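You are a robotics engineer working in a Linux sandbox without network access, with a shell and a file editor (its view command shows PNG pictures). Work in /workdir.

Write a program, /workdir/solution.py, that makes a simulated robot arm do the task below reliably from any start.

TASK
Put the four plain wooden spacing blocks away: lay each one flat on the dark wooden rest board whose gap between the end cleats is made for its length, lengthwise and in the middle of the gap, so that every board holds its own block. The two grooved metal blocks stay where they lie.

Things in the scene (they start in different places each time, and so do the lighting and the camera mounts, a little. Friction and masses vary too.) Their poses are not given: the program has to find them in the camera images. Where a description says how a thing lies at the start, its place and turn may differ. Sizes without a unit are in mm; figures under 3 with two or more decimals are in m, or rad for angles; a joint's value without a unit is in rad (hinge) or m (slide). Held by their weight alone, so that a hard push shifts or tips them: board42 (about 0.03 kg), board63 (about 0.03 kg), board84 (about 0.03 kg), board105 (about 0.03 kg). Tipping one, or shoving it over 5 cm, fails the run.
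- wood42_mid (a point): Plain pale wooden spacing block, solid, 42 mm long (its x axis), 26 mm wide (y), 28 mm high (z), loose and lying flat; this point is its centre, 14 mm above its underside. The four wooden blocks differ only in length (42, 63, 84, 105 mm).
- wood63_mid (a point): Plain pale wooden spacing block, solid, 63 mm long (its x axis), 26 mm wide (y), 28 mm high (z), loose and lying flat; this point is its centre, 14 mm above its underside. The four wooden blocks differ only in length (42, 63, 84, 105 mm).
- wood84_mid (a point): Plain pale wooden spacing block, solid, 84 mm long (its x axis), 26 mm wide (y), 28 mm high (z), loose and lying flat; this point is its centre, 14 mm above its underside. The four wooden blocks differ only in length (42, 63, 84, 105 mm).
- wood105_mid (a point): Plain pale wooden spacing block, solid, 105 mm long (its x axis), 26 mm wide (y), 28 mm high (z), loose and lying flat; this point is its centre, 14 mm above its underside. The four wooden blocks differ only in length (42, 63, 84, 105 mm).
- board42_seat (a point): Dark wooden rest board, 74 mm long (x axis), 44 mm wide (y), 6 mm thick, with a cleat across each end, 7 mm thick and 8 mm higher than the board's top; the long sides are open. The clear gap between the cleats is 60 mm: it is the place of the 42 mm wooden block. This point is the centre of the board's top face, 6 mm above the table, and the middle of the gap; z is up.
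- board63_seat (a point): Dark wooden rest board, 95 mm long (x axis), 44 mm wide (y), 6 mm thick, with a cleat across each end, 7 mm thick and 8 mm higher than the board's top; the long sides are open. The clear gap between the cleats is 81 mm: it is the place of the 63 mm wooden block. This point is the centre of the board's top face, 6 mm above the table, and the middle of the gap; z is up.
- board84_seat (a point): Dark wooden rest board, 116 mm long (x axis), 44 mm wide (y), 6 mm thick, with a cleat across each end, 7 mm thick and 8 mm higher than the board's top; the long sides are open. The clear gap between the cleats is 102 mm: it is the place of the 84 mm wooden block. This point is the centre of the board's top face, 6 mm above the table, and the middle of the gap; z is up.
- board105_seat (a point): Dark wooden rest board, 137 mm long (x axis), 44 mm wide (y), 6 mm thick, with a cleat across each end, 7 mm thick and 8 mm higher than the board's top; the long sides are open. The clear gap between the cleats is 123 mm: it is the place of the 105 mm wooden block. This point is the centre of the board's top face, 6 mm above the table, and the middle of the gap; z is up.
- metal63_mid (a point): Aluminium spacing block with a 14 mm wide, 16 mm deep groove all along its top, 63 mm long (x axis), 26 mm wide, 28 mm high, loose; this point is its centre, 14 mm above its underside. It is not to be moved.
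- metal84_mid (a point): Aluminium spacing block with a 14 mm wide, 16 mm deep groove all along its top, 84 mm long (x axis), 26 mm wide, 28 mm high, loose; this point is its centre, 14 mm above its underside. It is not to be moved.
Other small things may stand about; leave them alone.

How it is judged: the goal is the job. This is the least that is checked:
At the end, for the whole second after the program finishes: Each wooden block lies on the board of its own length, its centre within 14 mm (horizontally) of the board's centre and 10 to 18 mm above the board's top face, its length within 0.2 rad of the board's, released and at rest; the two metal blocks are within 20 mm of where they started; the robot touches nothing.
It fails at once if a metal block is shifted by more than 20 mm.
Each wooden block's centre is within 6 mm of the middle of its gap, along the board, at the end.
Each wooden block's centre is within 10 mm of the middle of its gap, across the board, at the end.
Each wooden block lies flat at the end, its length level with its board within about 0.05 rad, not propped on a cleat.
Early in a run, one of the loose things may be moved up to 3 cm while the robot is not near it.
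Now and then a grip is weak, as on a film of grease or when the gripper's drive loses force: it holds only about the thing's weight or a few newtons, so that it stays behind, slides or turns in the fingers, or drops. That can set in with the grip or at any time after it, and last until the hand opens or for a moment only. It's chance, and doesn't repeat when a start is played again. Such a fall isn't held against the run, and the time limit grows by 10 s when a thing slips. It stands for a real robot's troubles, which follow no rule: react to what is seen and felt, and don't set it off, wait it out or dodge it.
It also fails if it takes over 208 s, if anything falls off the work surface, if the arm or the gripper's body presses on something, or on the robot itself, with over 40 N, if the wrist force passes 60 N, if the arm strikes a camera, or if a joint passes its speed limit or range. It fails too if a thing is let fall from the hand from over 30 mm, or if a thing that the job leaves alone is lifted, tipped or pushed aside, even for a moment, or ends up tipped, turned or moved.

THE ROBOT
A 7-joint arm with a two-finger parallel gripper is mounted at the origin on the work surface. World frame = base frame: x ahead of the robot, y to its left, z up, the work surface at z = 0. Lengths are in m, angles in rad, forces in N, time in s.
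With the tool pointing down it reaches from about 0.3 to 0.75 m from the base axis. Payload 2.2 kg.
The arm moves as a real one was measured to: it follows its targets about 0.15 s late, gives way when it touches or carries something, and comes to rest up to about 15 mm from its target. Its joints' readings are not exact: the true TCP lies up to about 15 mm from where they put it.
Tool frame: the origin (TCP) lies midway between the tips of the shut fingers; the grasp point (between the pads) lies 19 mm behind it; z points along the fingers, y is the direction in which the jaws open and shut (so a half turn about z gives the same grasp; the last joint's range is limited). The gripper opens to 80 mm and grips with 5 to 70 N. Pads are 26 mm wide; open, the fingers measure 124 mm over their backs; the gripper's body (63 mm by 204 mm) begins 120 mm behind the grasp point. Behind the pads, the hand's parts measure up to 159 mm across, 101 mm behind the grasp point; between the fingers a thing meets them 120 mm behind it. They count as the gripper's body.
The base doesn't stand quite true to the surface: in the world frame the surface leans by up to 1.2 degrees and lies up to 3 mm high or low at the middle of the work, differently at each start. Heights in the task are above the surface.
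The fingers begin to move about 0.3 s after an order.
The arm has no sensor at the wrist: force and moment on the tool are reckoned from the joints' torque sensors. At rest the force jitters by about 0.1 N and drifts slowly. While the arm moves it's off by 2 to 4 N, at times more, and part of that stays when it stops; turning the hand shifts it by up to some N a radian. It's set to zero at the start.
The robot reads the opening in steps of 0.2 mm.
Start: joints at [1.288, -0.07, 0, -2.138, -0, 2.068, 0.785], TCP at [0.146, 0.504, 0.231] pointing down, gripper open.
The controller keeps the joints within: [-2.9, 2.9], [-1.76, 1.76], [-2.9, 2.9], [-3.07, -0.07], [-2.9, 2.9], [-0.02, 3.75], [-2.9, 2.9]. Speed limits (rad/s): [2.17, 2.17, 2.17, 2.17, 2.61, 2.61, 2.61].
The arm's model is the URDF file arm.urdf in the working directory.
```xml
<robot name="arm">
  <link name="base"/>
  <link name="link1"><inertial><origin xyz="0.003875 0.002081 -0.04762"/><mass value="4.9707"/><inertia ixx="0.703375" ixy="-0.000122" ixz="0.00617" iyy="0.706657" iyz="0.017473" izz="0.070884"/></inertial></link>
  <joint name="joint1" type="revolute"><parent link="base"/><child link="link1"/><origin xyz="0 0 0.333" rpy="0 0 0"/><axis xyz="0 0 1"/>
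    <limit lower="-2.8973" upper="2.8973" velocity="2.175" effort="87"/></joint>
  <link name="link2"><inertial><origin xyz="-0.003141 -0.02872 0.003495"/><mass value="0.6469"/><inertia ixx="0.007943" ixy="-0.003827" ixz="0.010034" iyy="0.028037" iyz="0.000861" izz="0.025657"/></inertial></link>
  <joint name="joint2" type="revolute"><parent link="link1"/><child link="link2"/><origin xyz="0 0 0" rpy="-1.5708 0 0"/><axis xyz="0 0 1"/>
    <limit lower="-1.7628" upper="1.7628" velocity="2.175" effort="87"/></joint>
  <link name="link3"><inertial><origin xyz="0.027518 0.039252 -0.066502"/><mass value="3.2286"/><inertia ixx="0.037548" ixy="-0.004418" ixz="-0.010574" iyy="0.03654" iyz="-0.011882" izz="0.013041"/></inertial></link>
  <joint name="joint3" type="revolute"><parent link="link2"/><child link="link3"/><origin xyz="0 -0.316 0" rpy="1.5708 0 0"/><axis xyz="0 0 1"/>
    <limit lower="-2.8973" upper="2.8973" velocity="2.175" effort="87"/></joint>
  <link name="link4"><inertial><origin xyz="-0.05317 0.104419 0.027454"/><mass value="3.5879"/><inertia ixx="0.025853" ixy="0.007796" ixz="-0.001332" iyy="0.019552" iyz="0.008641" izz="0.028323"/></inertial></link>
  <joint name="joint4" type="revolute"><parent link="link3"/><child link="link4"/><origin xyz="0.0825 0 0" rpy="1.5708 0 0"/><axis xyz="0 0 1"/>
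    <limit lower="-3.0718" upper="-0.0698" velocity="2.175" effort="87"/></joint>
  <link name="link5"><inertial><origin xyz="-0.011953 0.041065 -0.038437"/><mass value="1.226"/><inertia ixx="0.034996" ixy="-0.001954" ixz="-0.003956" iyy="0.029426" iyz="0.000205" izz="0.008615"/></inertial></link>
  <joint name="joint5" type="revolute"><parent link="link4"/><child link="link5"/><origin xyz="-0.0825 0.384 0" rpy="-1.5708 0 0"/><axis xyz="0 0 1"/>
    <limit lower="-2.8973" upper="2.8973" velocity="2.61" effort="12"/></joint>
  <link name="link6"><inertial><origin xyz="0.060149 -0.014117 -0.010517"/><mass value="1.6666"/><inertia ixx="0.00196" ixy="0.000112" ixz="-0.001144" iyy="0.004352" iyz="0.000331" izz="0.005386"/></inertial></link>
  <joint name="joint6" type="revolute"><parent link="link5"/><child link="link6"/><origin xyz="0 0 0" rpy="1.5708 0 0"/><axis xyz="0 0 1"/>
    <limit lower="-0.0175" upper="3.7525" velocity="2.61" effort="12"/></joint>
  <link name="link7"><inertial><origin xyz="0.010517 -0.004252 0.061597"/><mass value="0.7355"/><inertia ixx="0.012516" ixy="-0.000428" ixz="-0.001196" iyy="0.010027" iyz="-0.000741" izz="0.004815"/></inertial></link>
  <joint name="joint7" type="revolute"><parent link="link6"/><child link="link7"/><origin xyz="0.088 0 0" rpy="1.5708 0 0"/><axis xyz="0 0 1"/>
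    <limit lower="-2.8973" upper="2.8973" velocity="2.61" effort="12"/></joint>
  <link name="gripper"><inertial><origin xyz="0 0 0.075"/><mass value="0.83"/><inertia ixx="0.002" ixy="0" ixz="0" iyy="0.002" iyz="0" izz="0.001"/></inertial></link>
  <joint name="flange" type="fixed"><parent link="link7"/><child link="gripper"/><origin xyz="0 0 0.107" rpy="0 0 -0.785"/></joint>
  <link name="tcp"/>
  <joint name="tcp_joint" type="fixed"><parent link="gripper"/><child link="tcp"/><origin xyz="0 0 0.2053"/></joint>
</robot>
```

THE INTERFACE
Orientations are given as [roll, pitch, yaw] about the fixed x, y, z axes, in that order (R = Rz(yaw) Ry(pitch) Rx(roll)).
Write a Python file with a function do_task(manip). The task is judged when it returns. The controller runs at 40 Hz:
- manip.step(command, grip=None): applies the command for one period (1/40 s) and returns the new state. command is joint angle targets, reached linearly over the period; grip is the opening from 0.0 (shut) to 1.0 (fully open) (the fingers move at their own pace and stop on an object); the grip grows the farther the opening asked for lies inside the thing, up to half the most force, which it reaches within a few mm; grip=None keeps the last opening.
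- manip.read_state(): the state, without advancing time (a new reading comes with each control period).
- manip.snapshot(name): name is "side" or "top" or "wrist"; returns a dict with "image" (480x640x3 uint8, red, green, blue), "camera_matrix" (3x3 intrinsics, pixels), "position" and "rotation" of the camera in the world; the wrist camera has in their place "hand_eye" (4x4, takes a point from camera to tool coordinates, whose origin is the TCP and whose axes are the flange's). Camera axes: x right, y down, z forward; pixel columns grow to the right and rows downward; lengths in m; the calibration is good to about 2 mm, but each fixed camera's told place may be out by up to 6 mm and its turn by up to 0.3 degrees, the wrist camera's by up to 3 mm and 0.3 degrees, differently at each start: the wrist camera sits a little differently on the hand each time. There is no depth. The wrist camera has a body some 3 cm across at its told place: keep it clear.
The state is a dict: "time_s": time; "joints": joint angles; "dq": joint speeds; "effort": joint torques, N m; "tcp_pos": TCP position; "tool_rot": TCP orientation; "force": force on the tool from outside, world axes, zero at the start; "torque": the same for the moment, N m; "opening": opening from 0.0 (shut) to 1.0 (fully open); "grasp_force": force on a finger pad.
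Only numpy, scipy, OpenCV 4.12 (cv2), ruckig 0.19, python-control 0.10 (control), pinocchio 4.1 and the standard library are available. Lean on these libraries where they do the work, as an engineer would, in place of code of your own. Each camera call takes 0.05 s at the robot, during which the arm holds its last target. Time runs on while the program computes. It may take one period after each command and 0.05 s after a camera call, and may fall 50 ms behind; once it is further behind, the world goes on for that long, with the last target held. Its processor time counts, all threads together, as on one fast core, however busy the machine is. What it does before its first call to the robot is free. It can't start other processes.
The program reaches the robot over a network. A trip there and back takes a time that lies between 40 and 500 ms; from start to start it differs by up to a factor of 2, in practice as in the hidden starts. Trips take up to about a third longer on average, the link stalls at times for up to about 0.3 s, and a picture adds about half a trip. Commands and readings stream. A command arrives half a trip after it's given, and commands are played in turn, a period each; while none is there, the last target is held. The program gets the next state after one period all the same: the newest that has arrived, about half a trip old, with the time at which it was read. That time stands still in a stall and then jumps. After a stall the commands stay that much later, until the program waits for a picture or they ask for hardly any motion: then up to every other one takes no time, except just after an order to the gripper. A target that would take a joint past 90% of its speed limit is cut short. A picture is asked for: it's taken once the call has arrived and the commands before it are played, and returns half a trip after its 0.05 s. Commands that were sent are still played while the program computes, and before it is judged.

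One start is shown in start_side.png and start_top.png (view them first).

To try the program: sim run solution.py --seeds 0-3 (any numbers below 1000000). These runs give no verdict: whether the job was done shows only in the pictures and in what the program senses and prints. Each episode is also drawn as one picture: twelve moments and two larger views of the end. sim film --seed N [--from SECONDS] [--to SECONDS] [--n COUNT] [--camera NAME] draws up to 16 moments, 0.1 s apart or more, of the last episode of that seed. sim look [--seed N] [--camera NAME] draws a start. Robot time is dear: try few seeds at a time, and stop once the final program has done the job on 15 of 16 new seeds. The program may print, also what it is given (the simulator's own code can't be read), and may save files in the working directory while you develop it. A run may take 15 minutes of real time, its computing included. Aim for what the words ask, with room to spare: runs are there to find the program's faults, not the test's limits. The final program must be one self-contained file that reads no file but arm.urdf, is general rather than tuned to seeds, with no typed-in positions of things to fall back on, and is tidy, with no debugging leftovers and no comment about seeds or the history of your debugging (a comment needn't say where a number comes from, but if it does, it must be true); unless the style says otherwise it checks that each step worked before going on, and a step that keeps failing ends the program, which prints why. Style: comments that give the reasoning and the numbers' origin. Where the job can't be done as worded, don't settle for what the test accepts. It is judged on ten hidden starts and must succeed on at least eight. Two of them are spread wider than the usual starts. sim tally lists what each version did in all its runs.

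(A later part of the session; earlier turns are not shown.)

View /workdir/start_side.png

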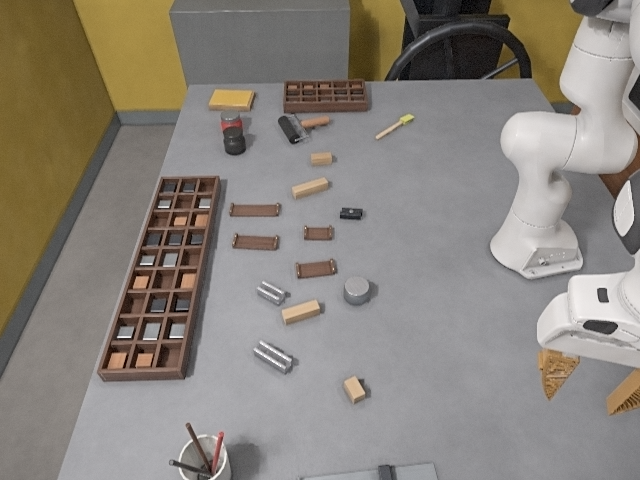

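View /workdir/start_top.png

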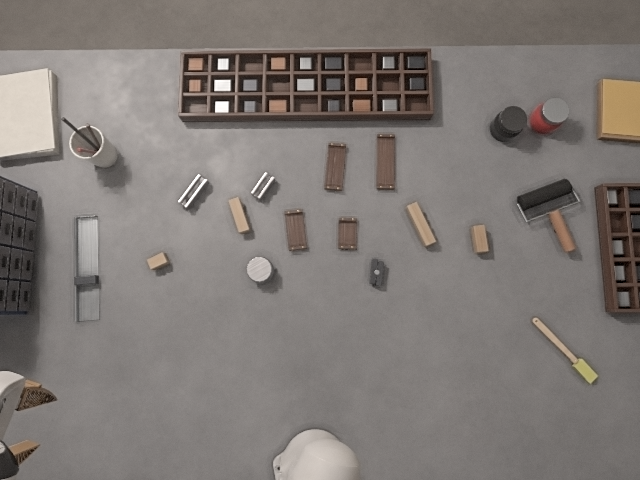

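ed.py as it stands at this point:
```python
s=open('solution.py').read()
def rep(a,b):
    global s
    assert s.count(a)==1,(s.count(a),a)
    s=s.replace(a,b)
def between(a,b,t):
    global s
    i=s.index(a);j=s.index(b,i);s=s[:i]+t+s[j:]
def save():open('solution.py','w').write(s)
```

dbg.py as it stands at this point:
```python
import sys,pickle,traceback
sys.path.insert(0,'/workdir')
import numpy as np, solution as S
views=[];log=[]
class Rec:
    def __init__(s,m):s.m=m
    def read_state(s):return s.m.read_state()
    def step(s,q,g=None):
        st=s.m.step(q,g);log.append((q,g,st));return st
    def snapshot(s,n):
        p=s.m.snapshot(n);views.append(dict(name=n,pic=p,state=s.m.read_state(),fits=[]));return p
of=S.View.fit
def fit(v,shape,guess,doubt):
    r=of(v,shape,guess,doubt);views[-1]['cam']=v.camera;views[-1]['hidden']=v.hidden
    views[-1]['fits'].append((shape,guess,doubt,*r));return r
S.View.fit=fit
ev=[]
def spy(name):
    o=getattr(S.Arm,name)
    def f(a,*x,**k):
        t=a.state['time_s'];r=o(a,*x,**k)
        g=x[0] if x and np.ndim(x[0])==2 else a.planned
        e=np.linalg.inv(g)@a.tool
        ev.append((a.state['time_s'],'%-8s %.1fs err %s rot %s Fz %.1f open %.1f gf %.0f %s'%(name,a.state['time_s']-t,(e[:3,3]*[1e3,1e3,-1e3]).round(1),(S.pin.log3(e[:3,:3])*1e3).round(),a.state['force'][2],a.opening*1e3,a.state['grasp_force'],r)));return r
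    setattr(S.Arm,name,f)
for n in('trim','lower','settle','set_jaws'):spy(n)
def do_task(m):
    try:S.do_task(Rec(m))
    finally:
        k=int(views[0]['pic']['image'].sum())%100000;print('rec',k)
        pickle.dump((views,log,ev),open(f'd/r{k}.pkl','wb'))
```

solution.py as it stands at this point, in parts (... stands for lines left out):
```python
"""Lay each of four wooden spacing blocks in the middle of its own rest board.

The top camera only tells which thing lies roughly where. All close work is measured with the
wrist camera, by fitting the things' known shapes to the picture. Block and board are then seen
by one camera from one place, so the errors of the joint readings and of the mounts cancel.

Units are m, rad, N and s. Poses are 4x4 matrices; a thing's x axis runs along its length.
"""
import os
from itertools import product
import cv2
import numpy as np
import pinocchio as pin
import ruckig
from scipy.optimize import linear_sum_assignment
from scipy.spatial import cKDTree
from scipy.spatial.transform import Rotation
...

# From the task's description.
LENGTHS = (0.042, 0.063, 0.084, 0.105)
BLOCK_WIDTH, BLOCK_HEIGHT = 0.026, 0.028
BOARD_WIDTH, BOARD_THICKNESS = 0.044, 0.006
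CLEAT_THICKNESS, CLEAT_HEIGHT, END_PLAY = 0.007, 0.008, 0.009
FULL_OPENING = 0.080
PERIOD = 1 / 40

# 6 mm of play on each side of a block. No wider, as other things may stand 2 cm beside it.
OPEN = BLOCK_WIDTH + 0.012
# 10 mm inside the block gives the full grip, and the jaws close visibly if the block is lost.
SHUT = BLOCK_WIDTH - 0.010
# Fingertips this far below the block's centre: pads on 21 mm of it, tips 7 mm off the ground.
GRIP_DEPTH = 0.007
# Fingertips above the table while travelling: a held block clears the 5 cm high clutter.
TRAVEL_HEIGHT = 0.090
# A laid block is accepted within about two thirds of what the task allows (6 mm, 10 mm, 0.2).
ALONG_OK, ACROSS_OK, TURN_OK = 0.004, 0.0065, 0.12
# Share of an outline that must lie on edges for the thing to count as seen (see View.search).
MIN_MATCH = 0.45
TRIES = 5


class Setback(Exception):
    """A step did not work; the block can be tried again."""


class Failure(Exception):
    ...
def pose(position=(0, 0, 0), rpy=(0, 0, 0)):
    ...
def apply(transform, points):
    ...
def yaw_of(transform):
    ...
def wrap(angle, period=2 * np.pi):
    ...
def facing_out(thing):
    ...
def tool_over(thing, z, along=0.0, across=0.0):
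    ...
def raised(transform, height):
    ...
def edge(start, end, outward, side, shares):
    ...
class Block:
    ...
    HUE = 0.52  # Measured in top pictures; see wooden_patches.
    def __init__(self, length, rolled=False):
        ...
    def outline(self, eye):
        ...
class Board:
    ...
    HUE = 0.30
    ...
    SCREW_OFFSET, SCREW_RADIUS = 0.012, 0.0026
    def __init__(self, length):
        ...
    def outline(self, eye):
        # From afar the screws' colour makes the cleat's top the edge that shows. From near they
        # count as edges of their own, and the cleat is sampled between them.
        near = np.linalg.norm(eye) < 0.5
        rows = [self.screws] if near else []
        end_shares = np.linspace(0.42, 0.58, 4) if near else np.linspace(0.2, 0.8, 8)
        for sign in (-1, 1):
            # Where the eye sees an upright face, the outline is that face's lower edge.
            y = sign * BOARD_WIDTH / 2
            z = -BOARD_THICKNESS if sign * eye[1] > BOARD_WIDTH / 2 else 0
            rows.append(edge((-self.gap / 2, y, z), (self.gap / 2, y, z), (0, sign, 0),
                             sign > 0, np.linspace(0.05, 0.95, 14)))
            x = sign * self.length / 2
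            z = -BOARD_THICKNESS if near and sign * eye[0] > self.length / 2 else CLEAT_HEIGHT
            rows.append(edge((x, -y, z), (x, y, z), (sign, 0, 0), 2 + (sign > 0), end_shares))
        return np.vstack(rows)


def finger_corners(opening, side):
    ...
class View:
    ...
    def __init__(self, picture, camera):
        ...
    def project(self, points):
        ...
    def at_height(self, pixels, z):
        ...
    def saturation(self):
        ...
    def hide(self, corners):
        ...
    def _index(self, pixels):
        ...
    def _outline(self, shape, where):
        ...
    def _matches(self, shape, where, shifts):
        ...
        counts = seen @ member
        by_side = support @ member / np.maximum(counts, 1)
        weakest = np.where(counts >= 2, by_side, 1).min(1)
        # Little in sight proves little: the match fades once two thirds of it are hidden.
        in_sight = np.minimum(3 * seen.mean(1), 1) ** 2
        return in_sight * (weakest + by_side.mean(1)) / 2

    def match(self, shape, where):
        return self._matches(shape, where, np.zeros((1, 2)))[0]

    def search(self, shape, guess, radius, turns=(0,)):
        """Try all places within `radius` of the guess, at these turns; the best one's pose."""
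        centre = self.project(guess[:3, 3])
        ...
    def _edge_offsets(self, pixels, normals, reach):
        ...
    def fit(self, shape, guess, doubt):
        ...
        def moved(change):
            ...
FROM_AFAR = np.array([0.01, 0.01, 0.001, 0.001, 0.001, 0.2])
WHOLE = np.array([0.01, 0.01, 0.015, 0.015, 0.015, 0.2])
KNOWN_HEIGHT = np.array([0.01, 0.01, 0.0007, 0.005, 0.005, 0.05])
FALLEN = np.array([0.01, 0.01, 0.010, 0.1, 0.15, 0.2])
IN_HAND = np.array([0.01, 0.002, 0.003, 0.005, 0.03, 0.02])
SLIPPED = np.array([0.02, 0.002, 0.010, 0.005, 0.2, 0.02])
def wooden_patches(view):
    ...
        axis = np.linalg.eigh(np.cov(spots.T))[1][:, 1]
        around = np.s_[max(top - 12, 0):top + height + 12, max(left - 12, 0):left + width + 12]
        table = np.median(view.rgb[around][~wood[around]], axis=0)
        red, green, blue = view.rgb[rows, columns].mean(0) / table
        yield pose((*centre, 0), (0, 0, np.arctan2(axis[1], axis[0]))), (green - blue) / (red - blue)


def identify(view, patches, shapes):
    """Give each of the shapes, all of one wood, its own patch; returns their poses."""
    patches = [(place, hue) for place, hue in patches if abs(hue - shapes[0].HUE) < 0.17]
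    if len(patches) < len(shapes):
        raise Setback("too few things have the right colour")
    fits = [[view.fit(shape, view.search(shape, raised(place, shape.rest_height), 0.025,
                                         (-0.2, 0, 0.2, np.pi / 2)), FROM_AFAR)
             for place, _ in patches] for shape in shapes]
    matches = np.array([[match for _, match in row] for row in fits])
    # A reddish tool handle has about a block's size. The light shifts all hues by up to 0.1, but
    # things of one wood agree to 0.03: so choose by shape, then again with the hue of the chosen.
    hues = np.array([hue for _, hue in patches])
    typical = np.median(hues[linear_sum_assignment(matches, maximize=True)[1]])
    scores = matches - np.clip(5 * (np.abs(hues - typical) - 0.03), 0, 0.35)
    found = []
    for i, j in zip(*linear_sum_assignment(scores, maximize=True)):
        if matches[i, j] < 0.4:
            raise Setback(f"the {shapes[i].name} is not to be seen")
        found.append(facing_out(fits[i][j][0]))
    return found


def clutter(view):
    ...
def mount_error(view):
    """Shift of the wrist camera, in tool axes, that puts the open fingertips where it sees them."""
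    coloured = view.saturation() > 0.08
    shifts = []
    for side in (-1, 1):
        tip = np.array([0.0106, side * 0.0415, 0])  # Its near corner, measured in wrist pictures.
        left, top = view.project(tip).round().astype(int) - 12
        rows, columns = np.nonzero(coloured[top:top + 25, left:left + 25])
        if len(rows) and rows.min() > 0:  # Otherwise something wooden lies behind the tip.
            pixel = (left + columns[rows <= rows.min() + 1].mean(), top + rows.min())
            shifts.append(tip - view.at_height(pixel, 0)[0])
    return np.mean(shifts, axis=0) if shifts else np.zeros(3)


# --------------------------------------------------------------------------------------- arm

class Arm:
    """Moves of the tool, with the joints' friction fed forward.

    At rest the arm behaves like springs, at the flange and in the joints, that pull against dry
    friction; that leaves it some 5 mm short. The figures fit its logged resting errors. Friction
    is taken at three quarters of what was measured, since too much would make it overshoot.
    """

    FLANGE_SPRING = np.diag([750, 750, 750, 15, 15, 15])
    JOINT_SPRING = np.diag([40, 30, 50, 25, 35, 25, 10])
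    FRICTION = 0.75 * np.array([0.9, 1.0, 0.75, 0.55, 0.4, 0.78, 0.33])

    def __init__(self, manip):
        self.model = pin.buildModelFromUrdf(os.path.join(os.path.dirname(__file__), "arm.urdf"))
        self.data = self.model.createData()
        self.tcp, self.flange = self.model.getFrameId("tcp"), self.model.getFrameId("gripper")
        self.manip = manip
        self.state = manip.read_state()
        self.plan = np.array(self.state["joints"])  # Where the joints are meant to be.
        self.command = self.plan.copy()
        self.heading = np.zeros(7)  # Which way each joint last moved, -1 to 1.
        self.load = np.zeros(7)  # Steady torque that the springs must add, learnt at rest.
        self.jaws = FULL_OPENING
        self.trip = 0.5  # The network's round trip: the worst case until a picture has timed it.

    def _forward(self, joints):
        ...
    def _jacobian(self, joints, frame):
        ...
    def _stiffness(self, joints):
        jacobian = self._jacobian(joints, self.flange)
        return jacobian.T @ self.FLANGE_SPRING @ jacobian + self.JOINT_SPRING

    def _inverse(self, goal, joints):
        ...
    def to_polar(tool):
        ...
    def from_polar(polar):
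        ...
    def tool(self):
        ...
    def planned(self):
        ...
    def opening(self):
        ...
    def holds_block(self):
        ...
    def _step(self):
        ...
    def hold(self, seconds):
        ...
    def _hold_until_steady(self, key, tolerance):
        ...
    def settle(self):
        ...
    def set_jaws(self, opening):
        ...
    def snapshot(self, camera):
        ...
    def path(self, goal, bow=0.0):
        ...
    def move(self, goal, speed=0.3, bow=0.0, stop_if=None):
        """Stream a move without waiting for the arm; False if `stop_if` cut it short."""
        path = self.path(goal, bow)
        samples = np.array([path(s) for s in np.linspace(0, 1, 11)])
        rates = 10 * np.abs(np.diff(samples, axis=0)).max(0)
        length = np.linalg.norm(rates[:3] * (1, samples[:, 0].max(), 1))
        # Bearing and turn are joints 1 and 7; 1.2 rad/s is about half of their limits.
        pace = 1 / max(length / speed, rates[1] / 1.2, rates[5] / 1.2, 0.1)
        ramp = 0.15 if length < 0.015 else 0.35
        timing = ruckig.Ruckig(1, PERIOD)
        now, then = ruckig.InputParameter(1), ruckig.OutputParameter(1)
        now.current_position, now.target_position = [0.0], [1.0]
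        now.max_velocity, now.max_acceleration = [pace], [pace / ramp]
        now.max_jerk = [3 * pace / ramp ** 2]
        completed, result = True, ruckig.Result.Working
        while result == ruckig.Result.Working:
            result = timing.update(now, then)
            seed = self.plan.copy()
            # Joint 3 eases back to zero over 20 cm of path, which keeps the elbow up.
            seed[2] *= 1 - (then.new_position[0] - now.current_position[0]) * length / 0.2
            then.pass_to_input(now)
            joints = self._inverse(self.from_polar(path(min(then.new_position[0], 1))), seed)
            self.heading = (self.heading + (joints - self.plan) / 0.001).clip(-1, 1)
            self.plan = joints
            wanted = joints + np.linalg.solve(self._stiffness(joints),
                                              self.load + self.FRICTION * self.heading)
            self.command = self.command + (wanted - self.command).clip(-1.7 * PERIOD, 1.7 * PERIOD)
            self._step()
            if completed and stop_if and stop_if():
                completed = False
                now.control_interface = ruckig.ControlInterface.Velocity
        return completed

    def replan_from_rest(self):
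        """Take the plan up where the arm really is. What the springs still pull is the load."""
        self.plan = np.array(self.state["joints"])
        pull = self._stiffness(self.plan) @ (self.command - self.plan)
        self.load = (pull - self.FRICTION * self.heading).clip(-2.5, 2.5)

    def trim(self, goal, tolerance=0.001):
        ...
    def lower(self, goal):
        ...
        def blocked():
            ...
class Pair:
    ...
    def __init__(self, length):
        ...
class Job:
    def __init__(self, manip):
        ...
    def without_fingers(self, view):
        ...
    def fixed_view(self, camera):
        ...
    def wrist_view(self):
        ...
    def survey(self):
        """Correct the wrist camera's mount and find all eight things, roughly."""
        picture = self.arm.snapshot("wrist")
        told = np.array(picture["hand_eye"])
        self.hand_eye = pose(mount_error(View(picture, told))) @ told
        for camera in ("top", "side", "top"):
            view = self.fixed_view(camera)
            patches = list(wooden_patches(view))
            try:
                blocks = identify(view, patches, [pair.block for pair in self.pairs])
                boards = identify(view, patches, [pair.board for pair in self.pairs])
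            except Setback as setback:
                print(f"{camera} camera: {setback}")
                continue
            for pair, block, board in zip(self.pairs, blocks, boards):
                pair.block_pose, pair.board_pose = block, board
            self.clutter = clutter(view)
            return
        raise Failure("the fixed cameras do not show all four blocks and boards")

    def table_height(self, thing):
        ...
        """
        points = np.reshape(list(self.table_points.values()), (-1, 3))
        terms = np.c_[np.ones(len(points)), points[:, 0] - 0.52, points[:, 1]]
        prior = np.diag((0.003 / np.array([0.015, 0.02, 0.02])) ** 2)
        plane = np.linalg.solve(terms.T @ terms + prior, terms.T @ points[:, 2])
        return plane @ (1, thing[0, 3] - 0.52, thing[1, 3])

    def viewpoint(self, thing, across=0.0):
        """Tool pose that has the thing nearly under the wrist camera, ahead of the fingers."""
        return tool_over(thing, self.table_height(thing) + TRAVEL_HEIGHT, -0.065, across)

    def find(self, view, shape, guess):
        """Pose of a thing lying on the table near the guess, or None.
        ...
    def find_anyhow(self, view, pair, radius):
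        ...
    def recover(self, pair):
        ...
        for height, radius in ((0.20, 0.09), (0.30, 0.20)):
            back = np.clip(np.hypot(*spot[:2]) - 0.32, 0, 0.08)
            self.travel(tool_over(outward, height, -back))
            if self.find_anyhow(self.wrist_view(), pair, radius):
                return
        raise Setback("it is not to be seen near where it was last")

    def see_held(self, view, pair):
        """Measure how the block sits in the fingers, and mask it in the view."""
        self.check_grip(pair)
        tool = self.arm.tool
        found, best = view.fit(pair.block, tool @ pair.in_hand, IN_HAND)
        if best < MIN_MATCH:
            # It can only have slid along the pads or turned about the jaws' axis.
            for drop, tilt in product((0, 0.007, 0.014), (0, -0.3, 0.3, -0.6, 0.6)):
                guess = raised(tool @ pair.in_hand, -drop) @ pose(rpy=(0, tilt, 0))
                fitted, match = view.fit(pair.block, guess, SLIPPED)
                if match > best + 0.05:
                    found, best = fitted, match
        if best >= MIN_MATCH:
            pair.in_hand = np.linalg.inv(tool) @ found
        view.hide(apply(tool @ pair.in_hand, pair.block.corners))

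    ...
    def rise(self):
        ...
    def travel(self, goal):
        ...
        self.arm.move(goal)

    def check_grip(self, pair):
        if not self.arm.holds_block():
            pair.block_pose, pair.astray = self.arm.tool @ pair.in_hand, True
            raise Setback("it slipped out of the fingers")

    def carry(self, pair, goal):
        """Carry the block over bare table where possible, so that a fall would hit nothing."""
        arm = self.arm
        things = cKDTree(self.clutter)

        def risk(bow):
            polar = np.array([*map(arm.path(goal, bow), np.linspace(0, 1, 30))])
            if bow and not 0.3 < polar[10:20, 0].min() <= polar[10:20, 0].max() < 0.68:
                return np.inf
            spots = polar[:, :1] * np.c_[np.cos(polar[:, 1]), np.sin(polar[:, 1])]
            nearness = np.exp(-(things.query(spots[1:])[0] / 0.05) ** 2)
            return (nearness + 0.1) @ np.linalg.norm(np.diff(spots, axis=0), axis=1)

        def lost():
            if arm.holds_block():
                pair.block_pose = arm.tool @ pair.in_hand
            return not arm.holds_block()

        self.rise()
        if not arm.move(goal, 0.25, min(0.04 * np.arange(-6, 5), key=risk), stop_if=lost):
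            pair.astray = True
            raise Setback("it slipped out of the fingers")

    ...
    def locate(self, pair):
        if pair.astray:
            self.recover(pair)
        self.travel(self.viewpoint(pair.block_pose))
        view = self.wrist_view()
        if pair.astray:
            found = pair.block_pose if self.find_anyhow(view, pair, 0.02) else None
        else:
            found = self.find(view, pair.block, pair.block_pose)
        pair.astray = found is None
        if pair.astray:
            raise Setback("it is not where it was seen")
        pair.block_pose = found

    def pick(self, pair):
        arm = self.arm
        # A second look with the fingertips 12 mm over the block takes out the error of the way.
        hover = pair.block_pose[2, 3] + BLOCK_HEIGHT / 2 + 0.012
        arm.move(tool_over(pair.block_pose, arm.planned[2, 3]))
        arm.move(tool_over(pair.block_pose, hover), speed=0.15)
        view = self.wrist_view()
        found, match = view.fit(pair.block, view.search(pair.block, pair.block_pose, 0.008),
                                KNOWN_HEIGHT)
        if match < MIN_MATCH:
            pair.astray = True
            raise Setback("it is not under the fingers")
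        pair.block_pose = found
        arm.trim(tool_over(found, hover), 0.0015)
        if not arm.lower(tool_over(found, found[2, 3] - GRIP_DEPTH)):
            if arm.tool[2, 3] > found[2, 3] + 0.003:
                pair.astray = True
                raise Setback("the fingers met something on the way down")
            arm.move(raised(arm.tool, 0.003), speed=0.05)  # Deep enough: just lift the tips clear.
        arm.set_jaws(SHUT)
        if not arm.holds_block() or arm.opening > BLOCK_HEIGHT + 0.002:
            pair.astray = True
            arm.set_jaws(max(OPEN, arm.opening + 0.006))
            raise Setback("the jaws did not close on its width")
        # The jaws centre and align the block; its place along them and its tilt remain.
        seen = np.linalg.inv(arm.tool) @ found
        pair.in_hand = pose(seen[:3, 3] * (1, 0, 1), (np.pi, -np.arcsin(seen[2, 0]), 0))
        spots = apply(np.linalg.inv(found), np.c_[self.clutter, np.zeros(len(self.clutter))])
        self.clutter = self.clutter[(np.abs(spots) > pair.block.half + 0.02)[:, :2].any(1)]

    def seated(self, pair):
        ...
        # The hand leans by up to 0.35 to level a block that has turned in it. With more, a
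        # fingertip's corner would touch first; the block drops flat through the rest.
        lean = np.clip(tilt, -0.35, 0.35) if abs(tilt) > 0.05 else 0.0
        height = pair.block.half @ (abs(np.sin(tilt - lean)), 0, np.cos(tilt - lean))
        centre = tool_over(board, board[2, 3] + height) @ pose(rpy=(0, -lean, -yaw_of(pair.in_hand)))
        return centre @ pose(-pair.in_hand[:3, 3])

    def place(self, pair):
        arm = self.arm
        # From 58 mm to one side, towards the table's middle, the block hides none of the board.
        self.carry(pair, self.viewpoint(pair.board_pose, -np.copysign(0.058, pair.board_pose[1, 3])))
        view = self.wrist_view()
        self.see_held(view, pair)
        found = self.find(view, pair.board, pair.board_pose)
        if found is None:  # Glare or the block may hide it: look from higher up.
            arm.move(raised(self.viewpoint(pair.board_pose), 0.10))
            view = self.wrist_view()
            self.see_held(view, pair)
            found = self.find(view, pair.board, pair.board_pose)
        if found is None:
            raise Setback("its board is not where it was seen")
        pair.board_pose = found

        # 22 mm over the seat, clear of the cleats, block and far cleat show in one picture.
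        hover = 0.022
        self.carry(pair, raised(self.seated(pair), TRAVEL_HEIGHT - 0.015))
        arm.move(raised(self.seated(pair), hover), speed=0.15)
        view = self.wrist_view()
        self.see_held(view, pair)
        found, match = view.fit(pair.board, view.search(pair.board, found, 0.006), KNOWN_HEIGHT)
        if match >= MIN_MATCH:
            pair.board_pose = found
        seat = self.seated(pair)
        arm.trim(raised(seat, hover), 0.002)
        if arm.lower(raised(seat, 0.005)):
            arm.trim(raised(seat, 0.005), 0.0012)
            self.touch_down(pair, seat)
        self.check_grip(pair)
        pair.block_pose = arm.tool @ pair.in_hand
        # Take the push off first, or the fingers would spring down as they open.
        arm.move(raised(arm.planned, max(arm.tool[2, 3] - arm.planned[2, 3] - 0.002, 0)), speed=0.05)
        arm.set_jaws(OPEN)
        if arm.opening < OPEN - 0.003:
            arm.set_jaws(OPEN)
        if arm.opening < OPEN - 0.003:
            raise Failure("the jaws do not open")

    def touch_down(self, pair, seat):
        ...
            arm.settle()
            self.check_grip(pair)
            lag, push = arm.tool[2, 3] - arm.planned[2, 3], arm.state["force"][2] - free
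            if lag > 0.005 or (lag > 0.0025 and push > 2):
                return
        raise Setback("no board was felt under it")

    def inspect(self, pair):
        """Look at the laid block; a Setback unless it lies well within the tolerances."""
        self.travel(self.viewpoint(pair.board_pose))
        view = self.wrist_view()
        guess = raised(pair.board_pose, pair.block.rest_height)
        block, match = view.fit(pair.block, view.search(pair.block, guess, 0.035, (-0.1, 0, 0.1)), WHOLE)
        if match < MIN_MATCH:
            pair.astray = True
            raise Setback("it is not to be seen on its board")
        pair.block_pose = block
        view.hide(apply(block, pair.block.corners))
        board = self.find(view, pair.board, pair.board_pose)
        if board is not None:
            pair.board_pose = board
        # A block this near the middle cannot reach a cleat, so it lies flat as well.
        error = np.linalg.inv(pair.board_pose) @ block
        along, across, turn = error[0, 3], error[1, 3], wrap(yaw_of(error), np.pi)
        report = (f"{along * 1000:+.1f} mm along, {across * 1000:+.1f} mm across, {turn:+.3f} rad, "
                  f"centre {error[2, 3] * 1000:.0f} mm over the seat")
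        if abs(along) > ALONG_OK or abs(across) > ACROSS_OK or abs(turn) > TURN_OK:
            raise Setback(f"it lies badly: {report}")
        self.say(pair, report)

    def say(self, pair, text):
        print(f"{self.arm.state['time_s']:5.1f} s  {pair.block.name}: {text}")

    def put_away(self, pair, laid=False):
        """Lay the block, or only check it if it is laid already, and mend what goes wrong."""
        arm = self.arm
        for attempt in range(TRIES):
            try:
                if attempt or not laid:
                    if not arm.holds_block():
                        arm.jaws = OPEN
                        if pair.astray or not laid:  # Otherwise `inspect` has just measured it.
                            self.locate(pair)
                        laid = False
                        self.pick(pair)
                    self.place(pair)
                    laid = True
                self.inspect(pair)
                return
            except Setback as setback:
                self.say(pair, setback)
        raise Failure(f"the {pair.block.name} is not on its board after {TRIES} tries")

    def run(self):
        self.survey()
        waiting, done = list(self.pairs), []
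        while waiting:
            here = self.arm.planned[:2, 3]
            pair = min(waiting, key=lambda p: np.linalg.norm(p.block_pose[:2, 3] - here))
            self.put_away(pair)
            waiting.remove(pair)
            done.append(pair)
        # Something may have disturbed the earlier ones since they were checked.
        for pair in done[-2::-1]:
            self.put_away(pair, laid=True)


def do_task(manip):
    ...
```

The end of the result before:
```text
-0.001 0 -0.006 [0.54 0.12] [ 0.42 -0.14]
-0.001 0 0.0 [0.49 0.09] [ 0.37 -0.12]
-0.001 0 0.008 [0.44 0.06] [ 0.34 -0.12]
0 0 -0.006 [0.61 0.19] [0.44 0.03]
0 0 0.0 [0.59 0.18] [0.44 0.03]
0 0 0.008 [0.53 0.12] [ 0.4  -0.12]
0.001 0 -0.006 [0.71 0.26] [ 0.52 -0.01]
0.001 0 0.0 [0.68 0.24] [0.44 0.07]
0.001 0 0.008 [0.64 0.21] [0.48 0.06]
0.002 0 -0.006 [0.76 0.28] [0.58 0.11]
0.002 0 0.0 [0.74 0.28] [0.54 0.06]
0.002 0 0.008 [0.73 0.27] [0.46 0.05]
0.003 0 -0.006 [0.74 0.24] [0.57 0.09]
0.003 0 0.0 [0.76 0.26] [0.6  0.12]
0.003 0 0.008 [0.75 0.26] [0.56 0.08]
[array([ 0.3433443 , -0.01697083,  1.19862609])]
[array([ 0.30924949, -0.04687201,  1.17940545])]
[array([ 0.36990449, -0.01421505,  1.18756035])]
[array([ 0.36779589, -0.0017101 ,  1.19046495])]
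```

```bash
cd /workdir; python3 - <<'E'
from ed import *
# --- board outline
between("        # From afar the screws' colour","        near = np","""        # From near the screws count as edges of their own, and the cleat is sampled between
        # them. From afar their colour blurs over the cleat, which then shows 2 mm farther out.
""")
rep('''            x = sign * self.length / 2
            z = -BOARD_THICKNESS if near and sign''','''            x = sign * (self.length / 2 + (0 if near else 0.002))
            z = -BOARD_THICKNESS if sign''')
between("# A laid block is accepted","TRIES = 5",'''# A laid block is accepted within about two thirds of what the task allows (6 mm, 10 mm, 0.2).
ALONG_OK, ACROSS_OK, TURN_OK = 0.004, 0.006, 0.12
# Least match (see View._matches) for a thing seen whole, and for one partly hidden by the hand.
# Right fits mostly score 0.7 or more; one that misses a whole side scores about 0.4.
SURE_MATCH, MIN_MATCH = 0.55, 0.45
''')
rep('''    def match(self, shape, where):''','''    def frames(self, shape, where):
        """Whether the whole outline lies inside the picture."""
        pixels = self._outline(shape, where)[1]
        return pixels.min() > 4 and (pixels < np.array(self.hidden.shape[::-1]) - 5).all()

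    def match(self, shape, where):''')
between("def identify(","    # A reddish tool",'''def identify(view, other, shapes):
    """Give each of the shapes, all of one wood, its own patch in the view; returns their poses.

    The other fixed camera gives a second opinion, since glare seldom spoils both views.
    """
    patches = [(place, hue) for place, hue in wooden_patches(view)
               if abs(hue - shapes[0].HUE) < 0.17]
    if len(patches) < len(shapes):
        raise Setback("too few things have the right colour")
    poses, matches = {}, np.zeros((len(shapes), len(patches)))
    for (i, shape), (j, (place, _)) in product(enumerate(shapes), enumerate(patches)):
        start = view.search(shape, raised(place, shape.rest_height), 0.025, (-0.2, 0, 0.2, np.pi / 2))
        poses[i, j], first = view.fit(shape, start, FROM_AFAR)
        _, second = other.fit(shape, other.search(shape, poses[i, j], 0.03), FROM_AFAR)
        matches[i, j] = 0.6 * first + 0.4 * second
''')
rep("if matches[i, j] < 0.4:","if matches[i, j] < 0.38:")
rep("facing_out(fits[i][j][0])","facing_out(poses[i, j])")
between('''        for camera in ("top", "side", "top"):''',"            for pair, block, board in zip",'''        for cameras in (("top", "side"), ("side", "top"), ("top", "side")):
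            view, other = map(self.fixed_view, cameras)
            try:
                blocks = identify(view, other, [pair.block for pair in self.pairs])
                boards = identify(view, other, [pair.board for pair in self.pairs])
            except Setback as setback:
                print(f"{cameras[0]} camera: {setback}")
                continue
''')
rep("The top camera only tells which thing lies roughly where. All close work is measured with the\nwrist","The fixed cameras only tell which thing lies roughly where. All close work is measured with the\nwrist")
# --- friction
between("    friction; that leaves it","    FLANGE_SPRING",'''    friction; that leaves it some 5 mm short. The figures fit its logged resting errors: a joint
    slips when the springs' pull differs from NEUTRAL by FRICTION (N m). The latter is set a
    little low, since too much would make the arm overshoot.
    """

''')
rep("    FRICTION = 0.75 * np.array([0.9, 1.0, 0.75, 0.55, 0.4, 0.78, 0.33])","""    NEUTRAL = np.array([-0.1, -1.15, 0.0, 0.68, 0.1, 0.08, -0.07])
    FRICTION = np.array([1.0, 1.3, 0.65, 0.58, 0.88, 0.82, 0.35])""")
rep("        self.load = np.zeros(7)  # Steady torque that the springs must add, learnt at rest.","        self.load = self.NEUTRAL  # Steady torque that the springs must add; refined at rest.")
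rep('''            seed = self.plan.copy()
            # Joint 3 eases back to zero over 20 cm of path, which keeps the elbow up.
            seed[2] *= 1 - (then.new_position[0] - now.current_position[0]) * length / 0.2
''','''            # Over 20 cm of path joint 3 eases back to zero, which keeps the elbow up, and the
            # load learnt at the last stop is forgotten.
            fade = (then.new_position[0] - now.current_position[0]) * length / 0.2
            seed = self.plan * (1 - fade * np.eye(7)[2])
            self.load = self.load + fade * (self.NEUTRAL - self.load)
''')
rep('''"""Take the plan up where the arm really is. What the springs still pull is the load."""''','''"""Take the plan up where the arm really is. A pull that friction cannot explain is load."""''')
rep("        self.load = (pull - self.FRICTION * self.heading).clip(-2.5, 2.5)","""        self.heading = ((pull - self.NEUTRAL) / self.FRICTION).clip(-1, 1)
        self.load = (pull - self.FRICTION * self.heading).clip(self.NEUTRAL - 1.5, self.NEUTRAL + 1.5)""")
# --- looking
between("    def viewpoint(","    def see_held",'''    def viewpoint(self, shape, where, across=0.0):
        """Tool pose that shows the thing between the fingertips and the top of the picture."""
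        back = 0.09 - 0.3 * shape.length
        return tool_over(where, self.table_height(where) + TRAVEL_HEIGHT, -back, across)

    def find(self, view, shape, guess):
        """Pose of a thing that lies on the table near the guess and shows whole, or None.

        It may have been moved by 3 cm, and the top camera and the joints may differ by as much.
        """
        guess = pose((*guess[:2, 3], self.table_height(guess) + shape.rest_height),
                     (0, 0, yaw_of(guess)))
        best, found = SURE_MATCH, None
        for rise, turns in ((0, 1), (0, 6), (0.012, 3), (-0.012, 3)):
            start = view.search(shape, raised(guess, rise), 0.06, 0.07 * np.arange(-turns, turns + 1))
            fitted, match = view.fit(shape, start, WHOLE)
            if match > best and view.frames(shape, fitted):
                best, found = match, fitted
            if best > 0.68:  # No need to try other heights and turns.
                break
        if found is not None:
            self.table_points[shape.name] = found[:3, 3] - (0, 0, shape.rest_height)
        return found

    def find_anyhow(self, view, pair, radius):
        """Look for a block that may have turned, rolled or come to lie on something."""
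        best, found = SURE_MATCH, None
        for height in (0.017, 0.042):  # Of its centre: on table or board, or else on a block.
            guess = pose((*pair.block_pose[:2, 3], self.table_height(pair.block_pose) + height))
            for turns in np.arange(36).reshape(6, 6) * np.pi / 36:
                start = view.search(pair.block, guess, radius, turns)
                for rolled in (False, True):
                    block = Block(pair.block.length, rolled)
                    fitted, match = view.fit(block, view.search(block, start, 0.01), FALLEN)
                    if match > best:
                        best, found = match, (block, facing_out(fitted))
            if best > 0.75:
                break
        if found:
            pair.block, pair.block_pose = found
        return bool(found)

    def recover(self, pair):
        """Find a stray block from high up, where the wrist camera sees half a metre of table."""
        spot = pair.block_pose[:3, 3]
        outward = pose(spot, (0, 0, np.arctan2(spot[1], spot[0])))
        back = np.clip(np.hypot(*spot[:2]) - 0.32, 0, 0.08)  # The camera is 8 cm ahead of the TCP.
        for height, radius in ((0.20, 0.09), (0.30, 0.20)):
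            self.travel(tool_over(outward, height, -back))
            if self.find_anyhow(self.wrist_view(), pair, radius):
                return
        raise Setback("it is not to be seen near where it was last")

''')
between("        if best < MIN_MATCH:\n            # It can only","        if best >= MIN_MATCH:",'''        if best < 0.62:
            # It can only have slid along the pads or turned about the jaws' axis.
            for drop, tilt in product((0, 0.007, 0.014), (0, -0.2, 0.2, -0.5, 0.5)):
                guess = raised(tool @ pair.in_hand, -drop) @ pose(rpy=(0, tilt, 0))
                guess = max((pose(shift * tool[:3, 0]) @ guess for shift in np.linspace(-0.012, 0.012, 13)),
                            key=lambda trial: view.match(pair.block, trial))
                fitted, match = view.fit(pair.block, guess, SLIPPED)
                if match > best + 0.05:
                    found, best = fitted, match
''')
between("    def carry(","        def lost():",'''    def carry(self, pair, goals):
        """Carry the block to one of the goals, by the way that passes over the fewest things."""
        arm = self.arm
        things = cKDTree(self.clutter)

        def risk(way):
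            goal, bow = way
            polar = np.array([*map(arm.path(goal, bow), np.linspace(0, 1, 30))])
            if bow and not 0.3 < polar[10:20, 0].min() <= polar[10:20, 0].max() < 0.68:
                return np.inf
            spots = polar[:, :1] * np.c_[np.cos(polar[:, 1]), np.sin(polar[:, 1])]
            nearness = np.exp(-(things.query(spots[1:])[0] / 0.05) ** 2)
            # Bare table costs a tenth of cluttered; the stop at the goal counts as 15 cm of way.
            stretches = np.linalg.norm(np.diff(spots, axis=0), axis=1)
            return (nearness + 0.1) @ stretches + 0.15 * nearness[-1]

''')
rep('''        if not arm.move(goal, 0.25, min(0.04 * np.arange(-6, 5), key=risk), stop_if=lost):''','''        goal, bow = min(product(goals, 0.04 * np.arange(-6, 5)), key=risk)
        if not arm.move(goal, 0.25, bow, stop_if=lost):''')
rep("self.travel(self.viewpoint(pair.block_pose))","self.travel(self.viewpoint(pair.block, pair.block_pose))")
rep("self.travel(self.viewpoint(pair.board_pose))","self.travel(self.viewpoint(pair.block, pair.board_pose))")
rep('''        arm.set_jaws(SHUT)
        if not arm.holds_block() or arm.opening > BLOCK_HEIGHT + 0.002:''','''        arm.set_jaws(SHUT)
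        if arm.holds_block() and arm.state["grasp_force"] < 15:  # A sound grip has 35 N.
            self.say(pair, "the grip feels weak; gripping again")
            arm.set_jaws(OPEN)
            arm.set_jaws(SHUT)
        if not arm.holds_block() or arm.opening > BLOCK_HEIGHT + 0.002:''')
between("    def place(self, pair):","        seat = self.seated(pair)",'''    def locate_board(self, pair):
        """Carry the block to its board and measure that. From 58 mm aside the block hides none."""
        # If the board is out of the picture or in glare, a look from higher up finds it roughly.
        for lift in (0, 0.08, 0.02):
            sides = [raised(self.viewpoint(pair.board, pair.board_pose, across), lift)
                     for across in (-0.058, 0.058)]
            # Far out to the side stand taller things, so there the inner side is used.
            limit = max(0.4, min(abs(side[1, 3]) for side in sides))
            self.carry(pair, [side for side in sides if abs(side[1, 3]) <= limit])
            view = self.wrist_view()
            self.see_held(view, pair)
            found = self.find(view, pair.board, pair.board_pose)
            if found is not None:
                pair.board_pose = found
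                if lift < 0.05:
                    return
        raise Setback("its board is not where it was seen")

    def place(self, pair):
        arm = self.arm
        # 22 mm over the seat, clear of the cleats, block and far cleat show in one picture.
        hover = 0.022
        self.carry(pair, [raised(self.seated(pair), TRAVEL_HEIGHT - 0.015)])
        arm.move(raised(self.seated(pair), hover), speed=0.15)
        view = self.wrist_view()
        self.see_held(view, pair)
        found, match = view.fit(pair.board, view.search(pair.board, pair.board_pose, 0.007),
                                KNOWN_HEIGHT)
        if match >= MIN_MATCH:  # Otherwise the look from aside stands; it is good to about 4 mm.
            pair.board_pose = found
''')
between("    def put_away(","    def run(self)",'''    def put_away(self, pair):
        """Lay the block, or only check it if it is on its board, and mend what goes wrong."""
        arm = self.arm
        for _ in range(TRIES):
            try:
                if not arm.holds_block():
                    if self.lies_well(pair):
                        return
                    self.rise()
                    arm.jaws = OPEN
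                    self.locate(pair)
                    self.pick(pair)
                self.locate_board(pair)
                self.place(pair)
            except Setback as setback:
                self.say(pair, setback)
        if arm.holds_block() or not self.lies_well(pair):
            raise Failure(f"the {pair.block.name} is not on its board after {TRIES} tries")

''')
between("    def inspect(","        view = self.wrist_view()\n        guess = raised",'''    def lies_well(self, pair):
        """If the block was laid or lost at its board, look whether it is well within tolerance."""
        if np.linalg.norm((pair.block_pose - pair.board_pose)[:2, 3]) > 0.02:
            return False
        self.travel(self.viewpoint(pair.block, pair.board_pose))
''')
rep('''        if match < MIN_MATCH:
            pair.astray = True
            raise Setback("it is not to be seen on its board")
''','''        if match < SURE_MATCH:
            self.say(pair, "it is not to be seen on its board")
            pair.astray = True
            return False
''')
between("        report = (f","    def say(",'''        pair.astray = abs(along) > ALONG_OK or abs(across) > ACROSS_OK or abs(turn) > TURN_OK
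        self.say(pair, f"lies {'badly' if pair.astray else 'well'}: {along * 1000:+.1f} mm along, "
                       f"{across * 1000:+.1f} mm across, {turn:+.3f} rad, "
                       f"centre {error[2, 3] * 1000:.0f} mm over the seat")
        return not pair.astray

''')
rep('''        # Something may have disturbed the earlier ones since they were checked.
        for pair in done[-2::-1]:
            self.put_away(pair, laid=True)
''','''        # Something may have disturbed the earlier ones since they were checked. Looking again
        # is of use only while there is time to lay a block anew.
        for pair in done[-2::-1]:
            if self.arm.state["time_s"] < TIME_LIMIT - 40:
                self.put_away(pair)
''')
rep("PERIOD = 1 / 40\n","PERIOD = 1 / 40\nTIME_LIMIT = 208\n")
save()
E
sim run dbg.py --seeds 7,42,63,9
```

```text
seed 7: ran (110.71 s, 1.68 s of it while the program computed)
  peaks (forces smoothed over 0.04 s; joint_speed as a share of its limit): {'wrist_N': 6.45, 'joint_speed': 0.46}
  printed:
     26.3 s  84 mm block: lies well: -0.2 mm along, -0.4 mm across, -0.006 rad, centre 15 mm over the seat
     50.0 s  63 mm block: lies well: -0.4 mm along, -1.1 mm across, +0.012 rad, centre 17 mm over the seat
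     74.9 s  42 mm block: lies well: +0.5 mm along, -0.3 mm across, +0.007 rad, centre 16 mm over the seat
     98.7 s  105 mm block: lies well: -1.2 mm along, -0.6 mm across, -0.005 rad, centre 16 mm over the seat
    102.5 s  42 mm block: lies well: +0.5 mm along, -0.3 mm across, +0.002 rad, centre 16 mm over the seat
    106.1 s  63 mm block: lies well: -0.4 mm along, -0.9 mm across, +0.010 rad, centre 17 mm over the seat
    108.5 s  84 mm block: lies well: -0.2 mm along, -0.5 mm across, -0.006 rad, centre 15 mm over the seat
    Done: each block was seen lying in the middle of its own board.
    rec 99120
seed 42: ran (110.95 s, 1.41 s of it while the program computed)
  peaks (forces smoothed over 0.04 s; joint_speed as a share of its limit): {'wrist_N': 7.47, 'joint_speed': 0.46}
  printed:
     27.0 s  42 mm block: lies well: +0.8 mm along, -0.6 mm across, -0.001 rad, centre 16 mm over the seat
     49.5 s  63 mm block: lies well: +0.2 mm along, -0.7 mm across, +0.001 rad, centre 15 mm over the seat
     73.7 s  105 mm block: lies well: -0.8 mm along, -0.4 mm across, -0.007 rad, centre 15 mm over the seat
    100.8 s  84 mm block: lies well: +0.5 mm along, -0.4 mm across, -0.013 rad, centre 14 mm over the seat
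    103.2 s  105 mm block: lies well: -0.7 mm along, -0.5 mm across, -0.007 rad, centre 15 mm over the seat
    106.4 s  63 mm block: lies well: +0.4 mm along, -0.6 mm across, +0.004 rad, centre 16 mm over the seat
    108.8 s  42 mm block: lies well: +0.9 mm along, -0.7 mm across, -0.008 rad, centre 15 mm over the seat
    Done: each block was seen lying in the middle of its own board.
    rec 40174
seed 63: ran (114.96 s, 1.23 s of it while the program computed)
  peaks (forces smoothed over 0.04 s; joint_speed as a share of its limit): {'wrist_N': 5.58, 'joint_speed': 0.46}
  printed:
     27.1 s  42 mm block: lies well: +0.9 mm along, -0.0 mm across, -0.014 rad, centre 15 mm over the seat
     49.5 s  84 mm block: lies well: +0.4 mm along, -0.9 mm across, +0.004 rad, centre 15 mm over the seat
     78.4 s  105 mm block: lies well: +1.1 mm along, +0.4 mm across, -0.008 rad, centre 15 mm over the seat
    103.5 s  63 mm block: lies well: +0.6 mm along, -1.1 mm across, +0.011 rad, centre 15 mm over the seat
    107.9 s  105 mm block: lies well: +1.1 mm along, +0.5 mm across, -0.009 rad, centre 15 mm over the seat
    110.9 s  84 mm block: lies well: +0.6 mm along, -0.8 mm across, +0.005 rad, centre 14 mm over the seat
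    112.8 s  42 mm block: lies well: +1.0 mm along, -0.1 mm across, -0.018 rad, centre 15 mm over the seat
    Done: each block was seen lying in the middle of its own board.
    rec 63600
seed 9: ran (114.18 s, 1.88 s of it while the program computed)
  peaks (forces smoothed over 0.04 s; joint_speed as a share of its limit): {'wrist_N': 5.56, 'joint_speed': 0.5}
  printed:
     29.3 s  42 mm block: lies well: +0.8 mm along, -0.9 mm across, +0.002 rad, centre 17 mm over the seat
     53.0 s  105 mm block: lies well: +0.8 mm along, -0.1 mm across, -0.007 rad, centre 15 mm over the seat
     77.7 s  84 mm block: lies well: +1.1 mm along, -0.8 mm across, -0.020 rad, centre 15 mm over the seat
    104.1 s  63 mm block: lies well: -0.2 mm along, -0.9 mm across, +0.016 rad, centre 16 mm over the seat
    107.0 s  84 mm block: lies well: +1.3 mm along, -0.7 mm across, -0.018 rad, centre 14 mm over the seat
    109.2 s  105 mm block: lies well: +0.8 mm along, +0.1 mm across, -0.007 rad, centre 15 mm over the seat
    111.9 s  42 mm block: lies well: +0.9 mm along, -0.9 mm across, -0.004 rad, centre 16 mm over the seat
    Done: each block was seen lying in the middle of its own board.
    rec 82044
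seed 7 drawn, picture: /workdir/pics/film_11_7.png
seed 9 drawn, picture: /workdir/pics/film_11_9.png
seed 42 drawn, picture: /workdir/pics/film_11_42.png
seed 63 drawn, picture: /workdir/pics/film_11_63.png
4 run
```

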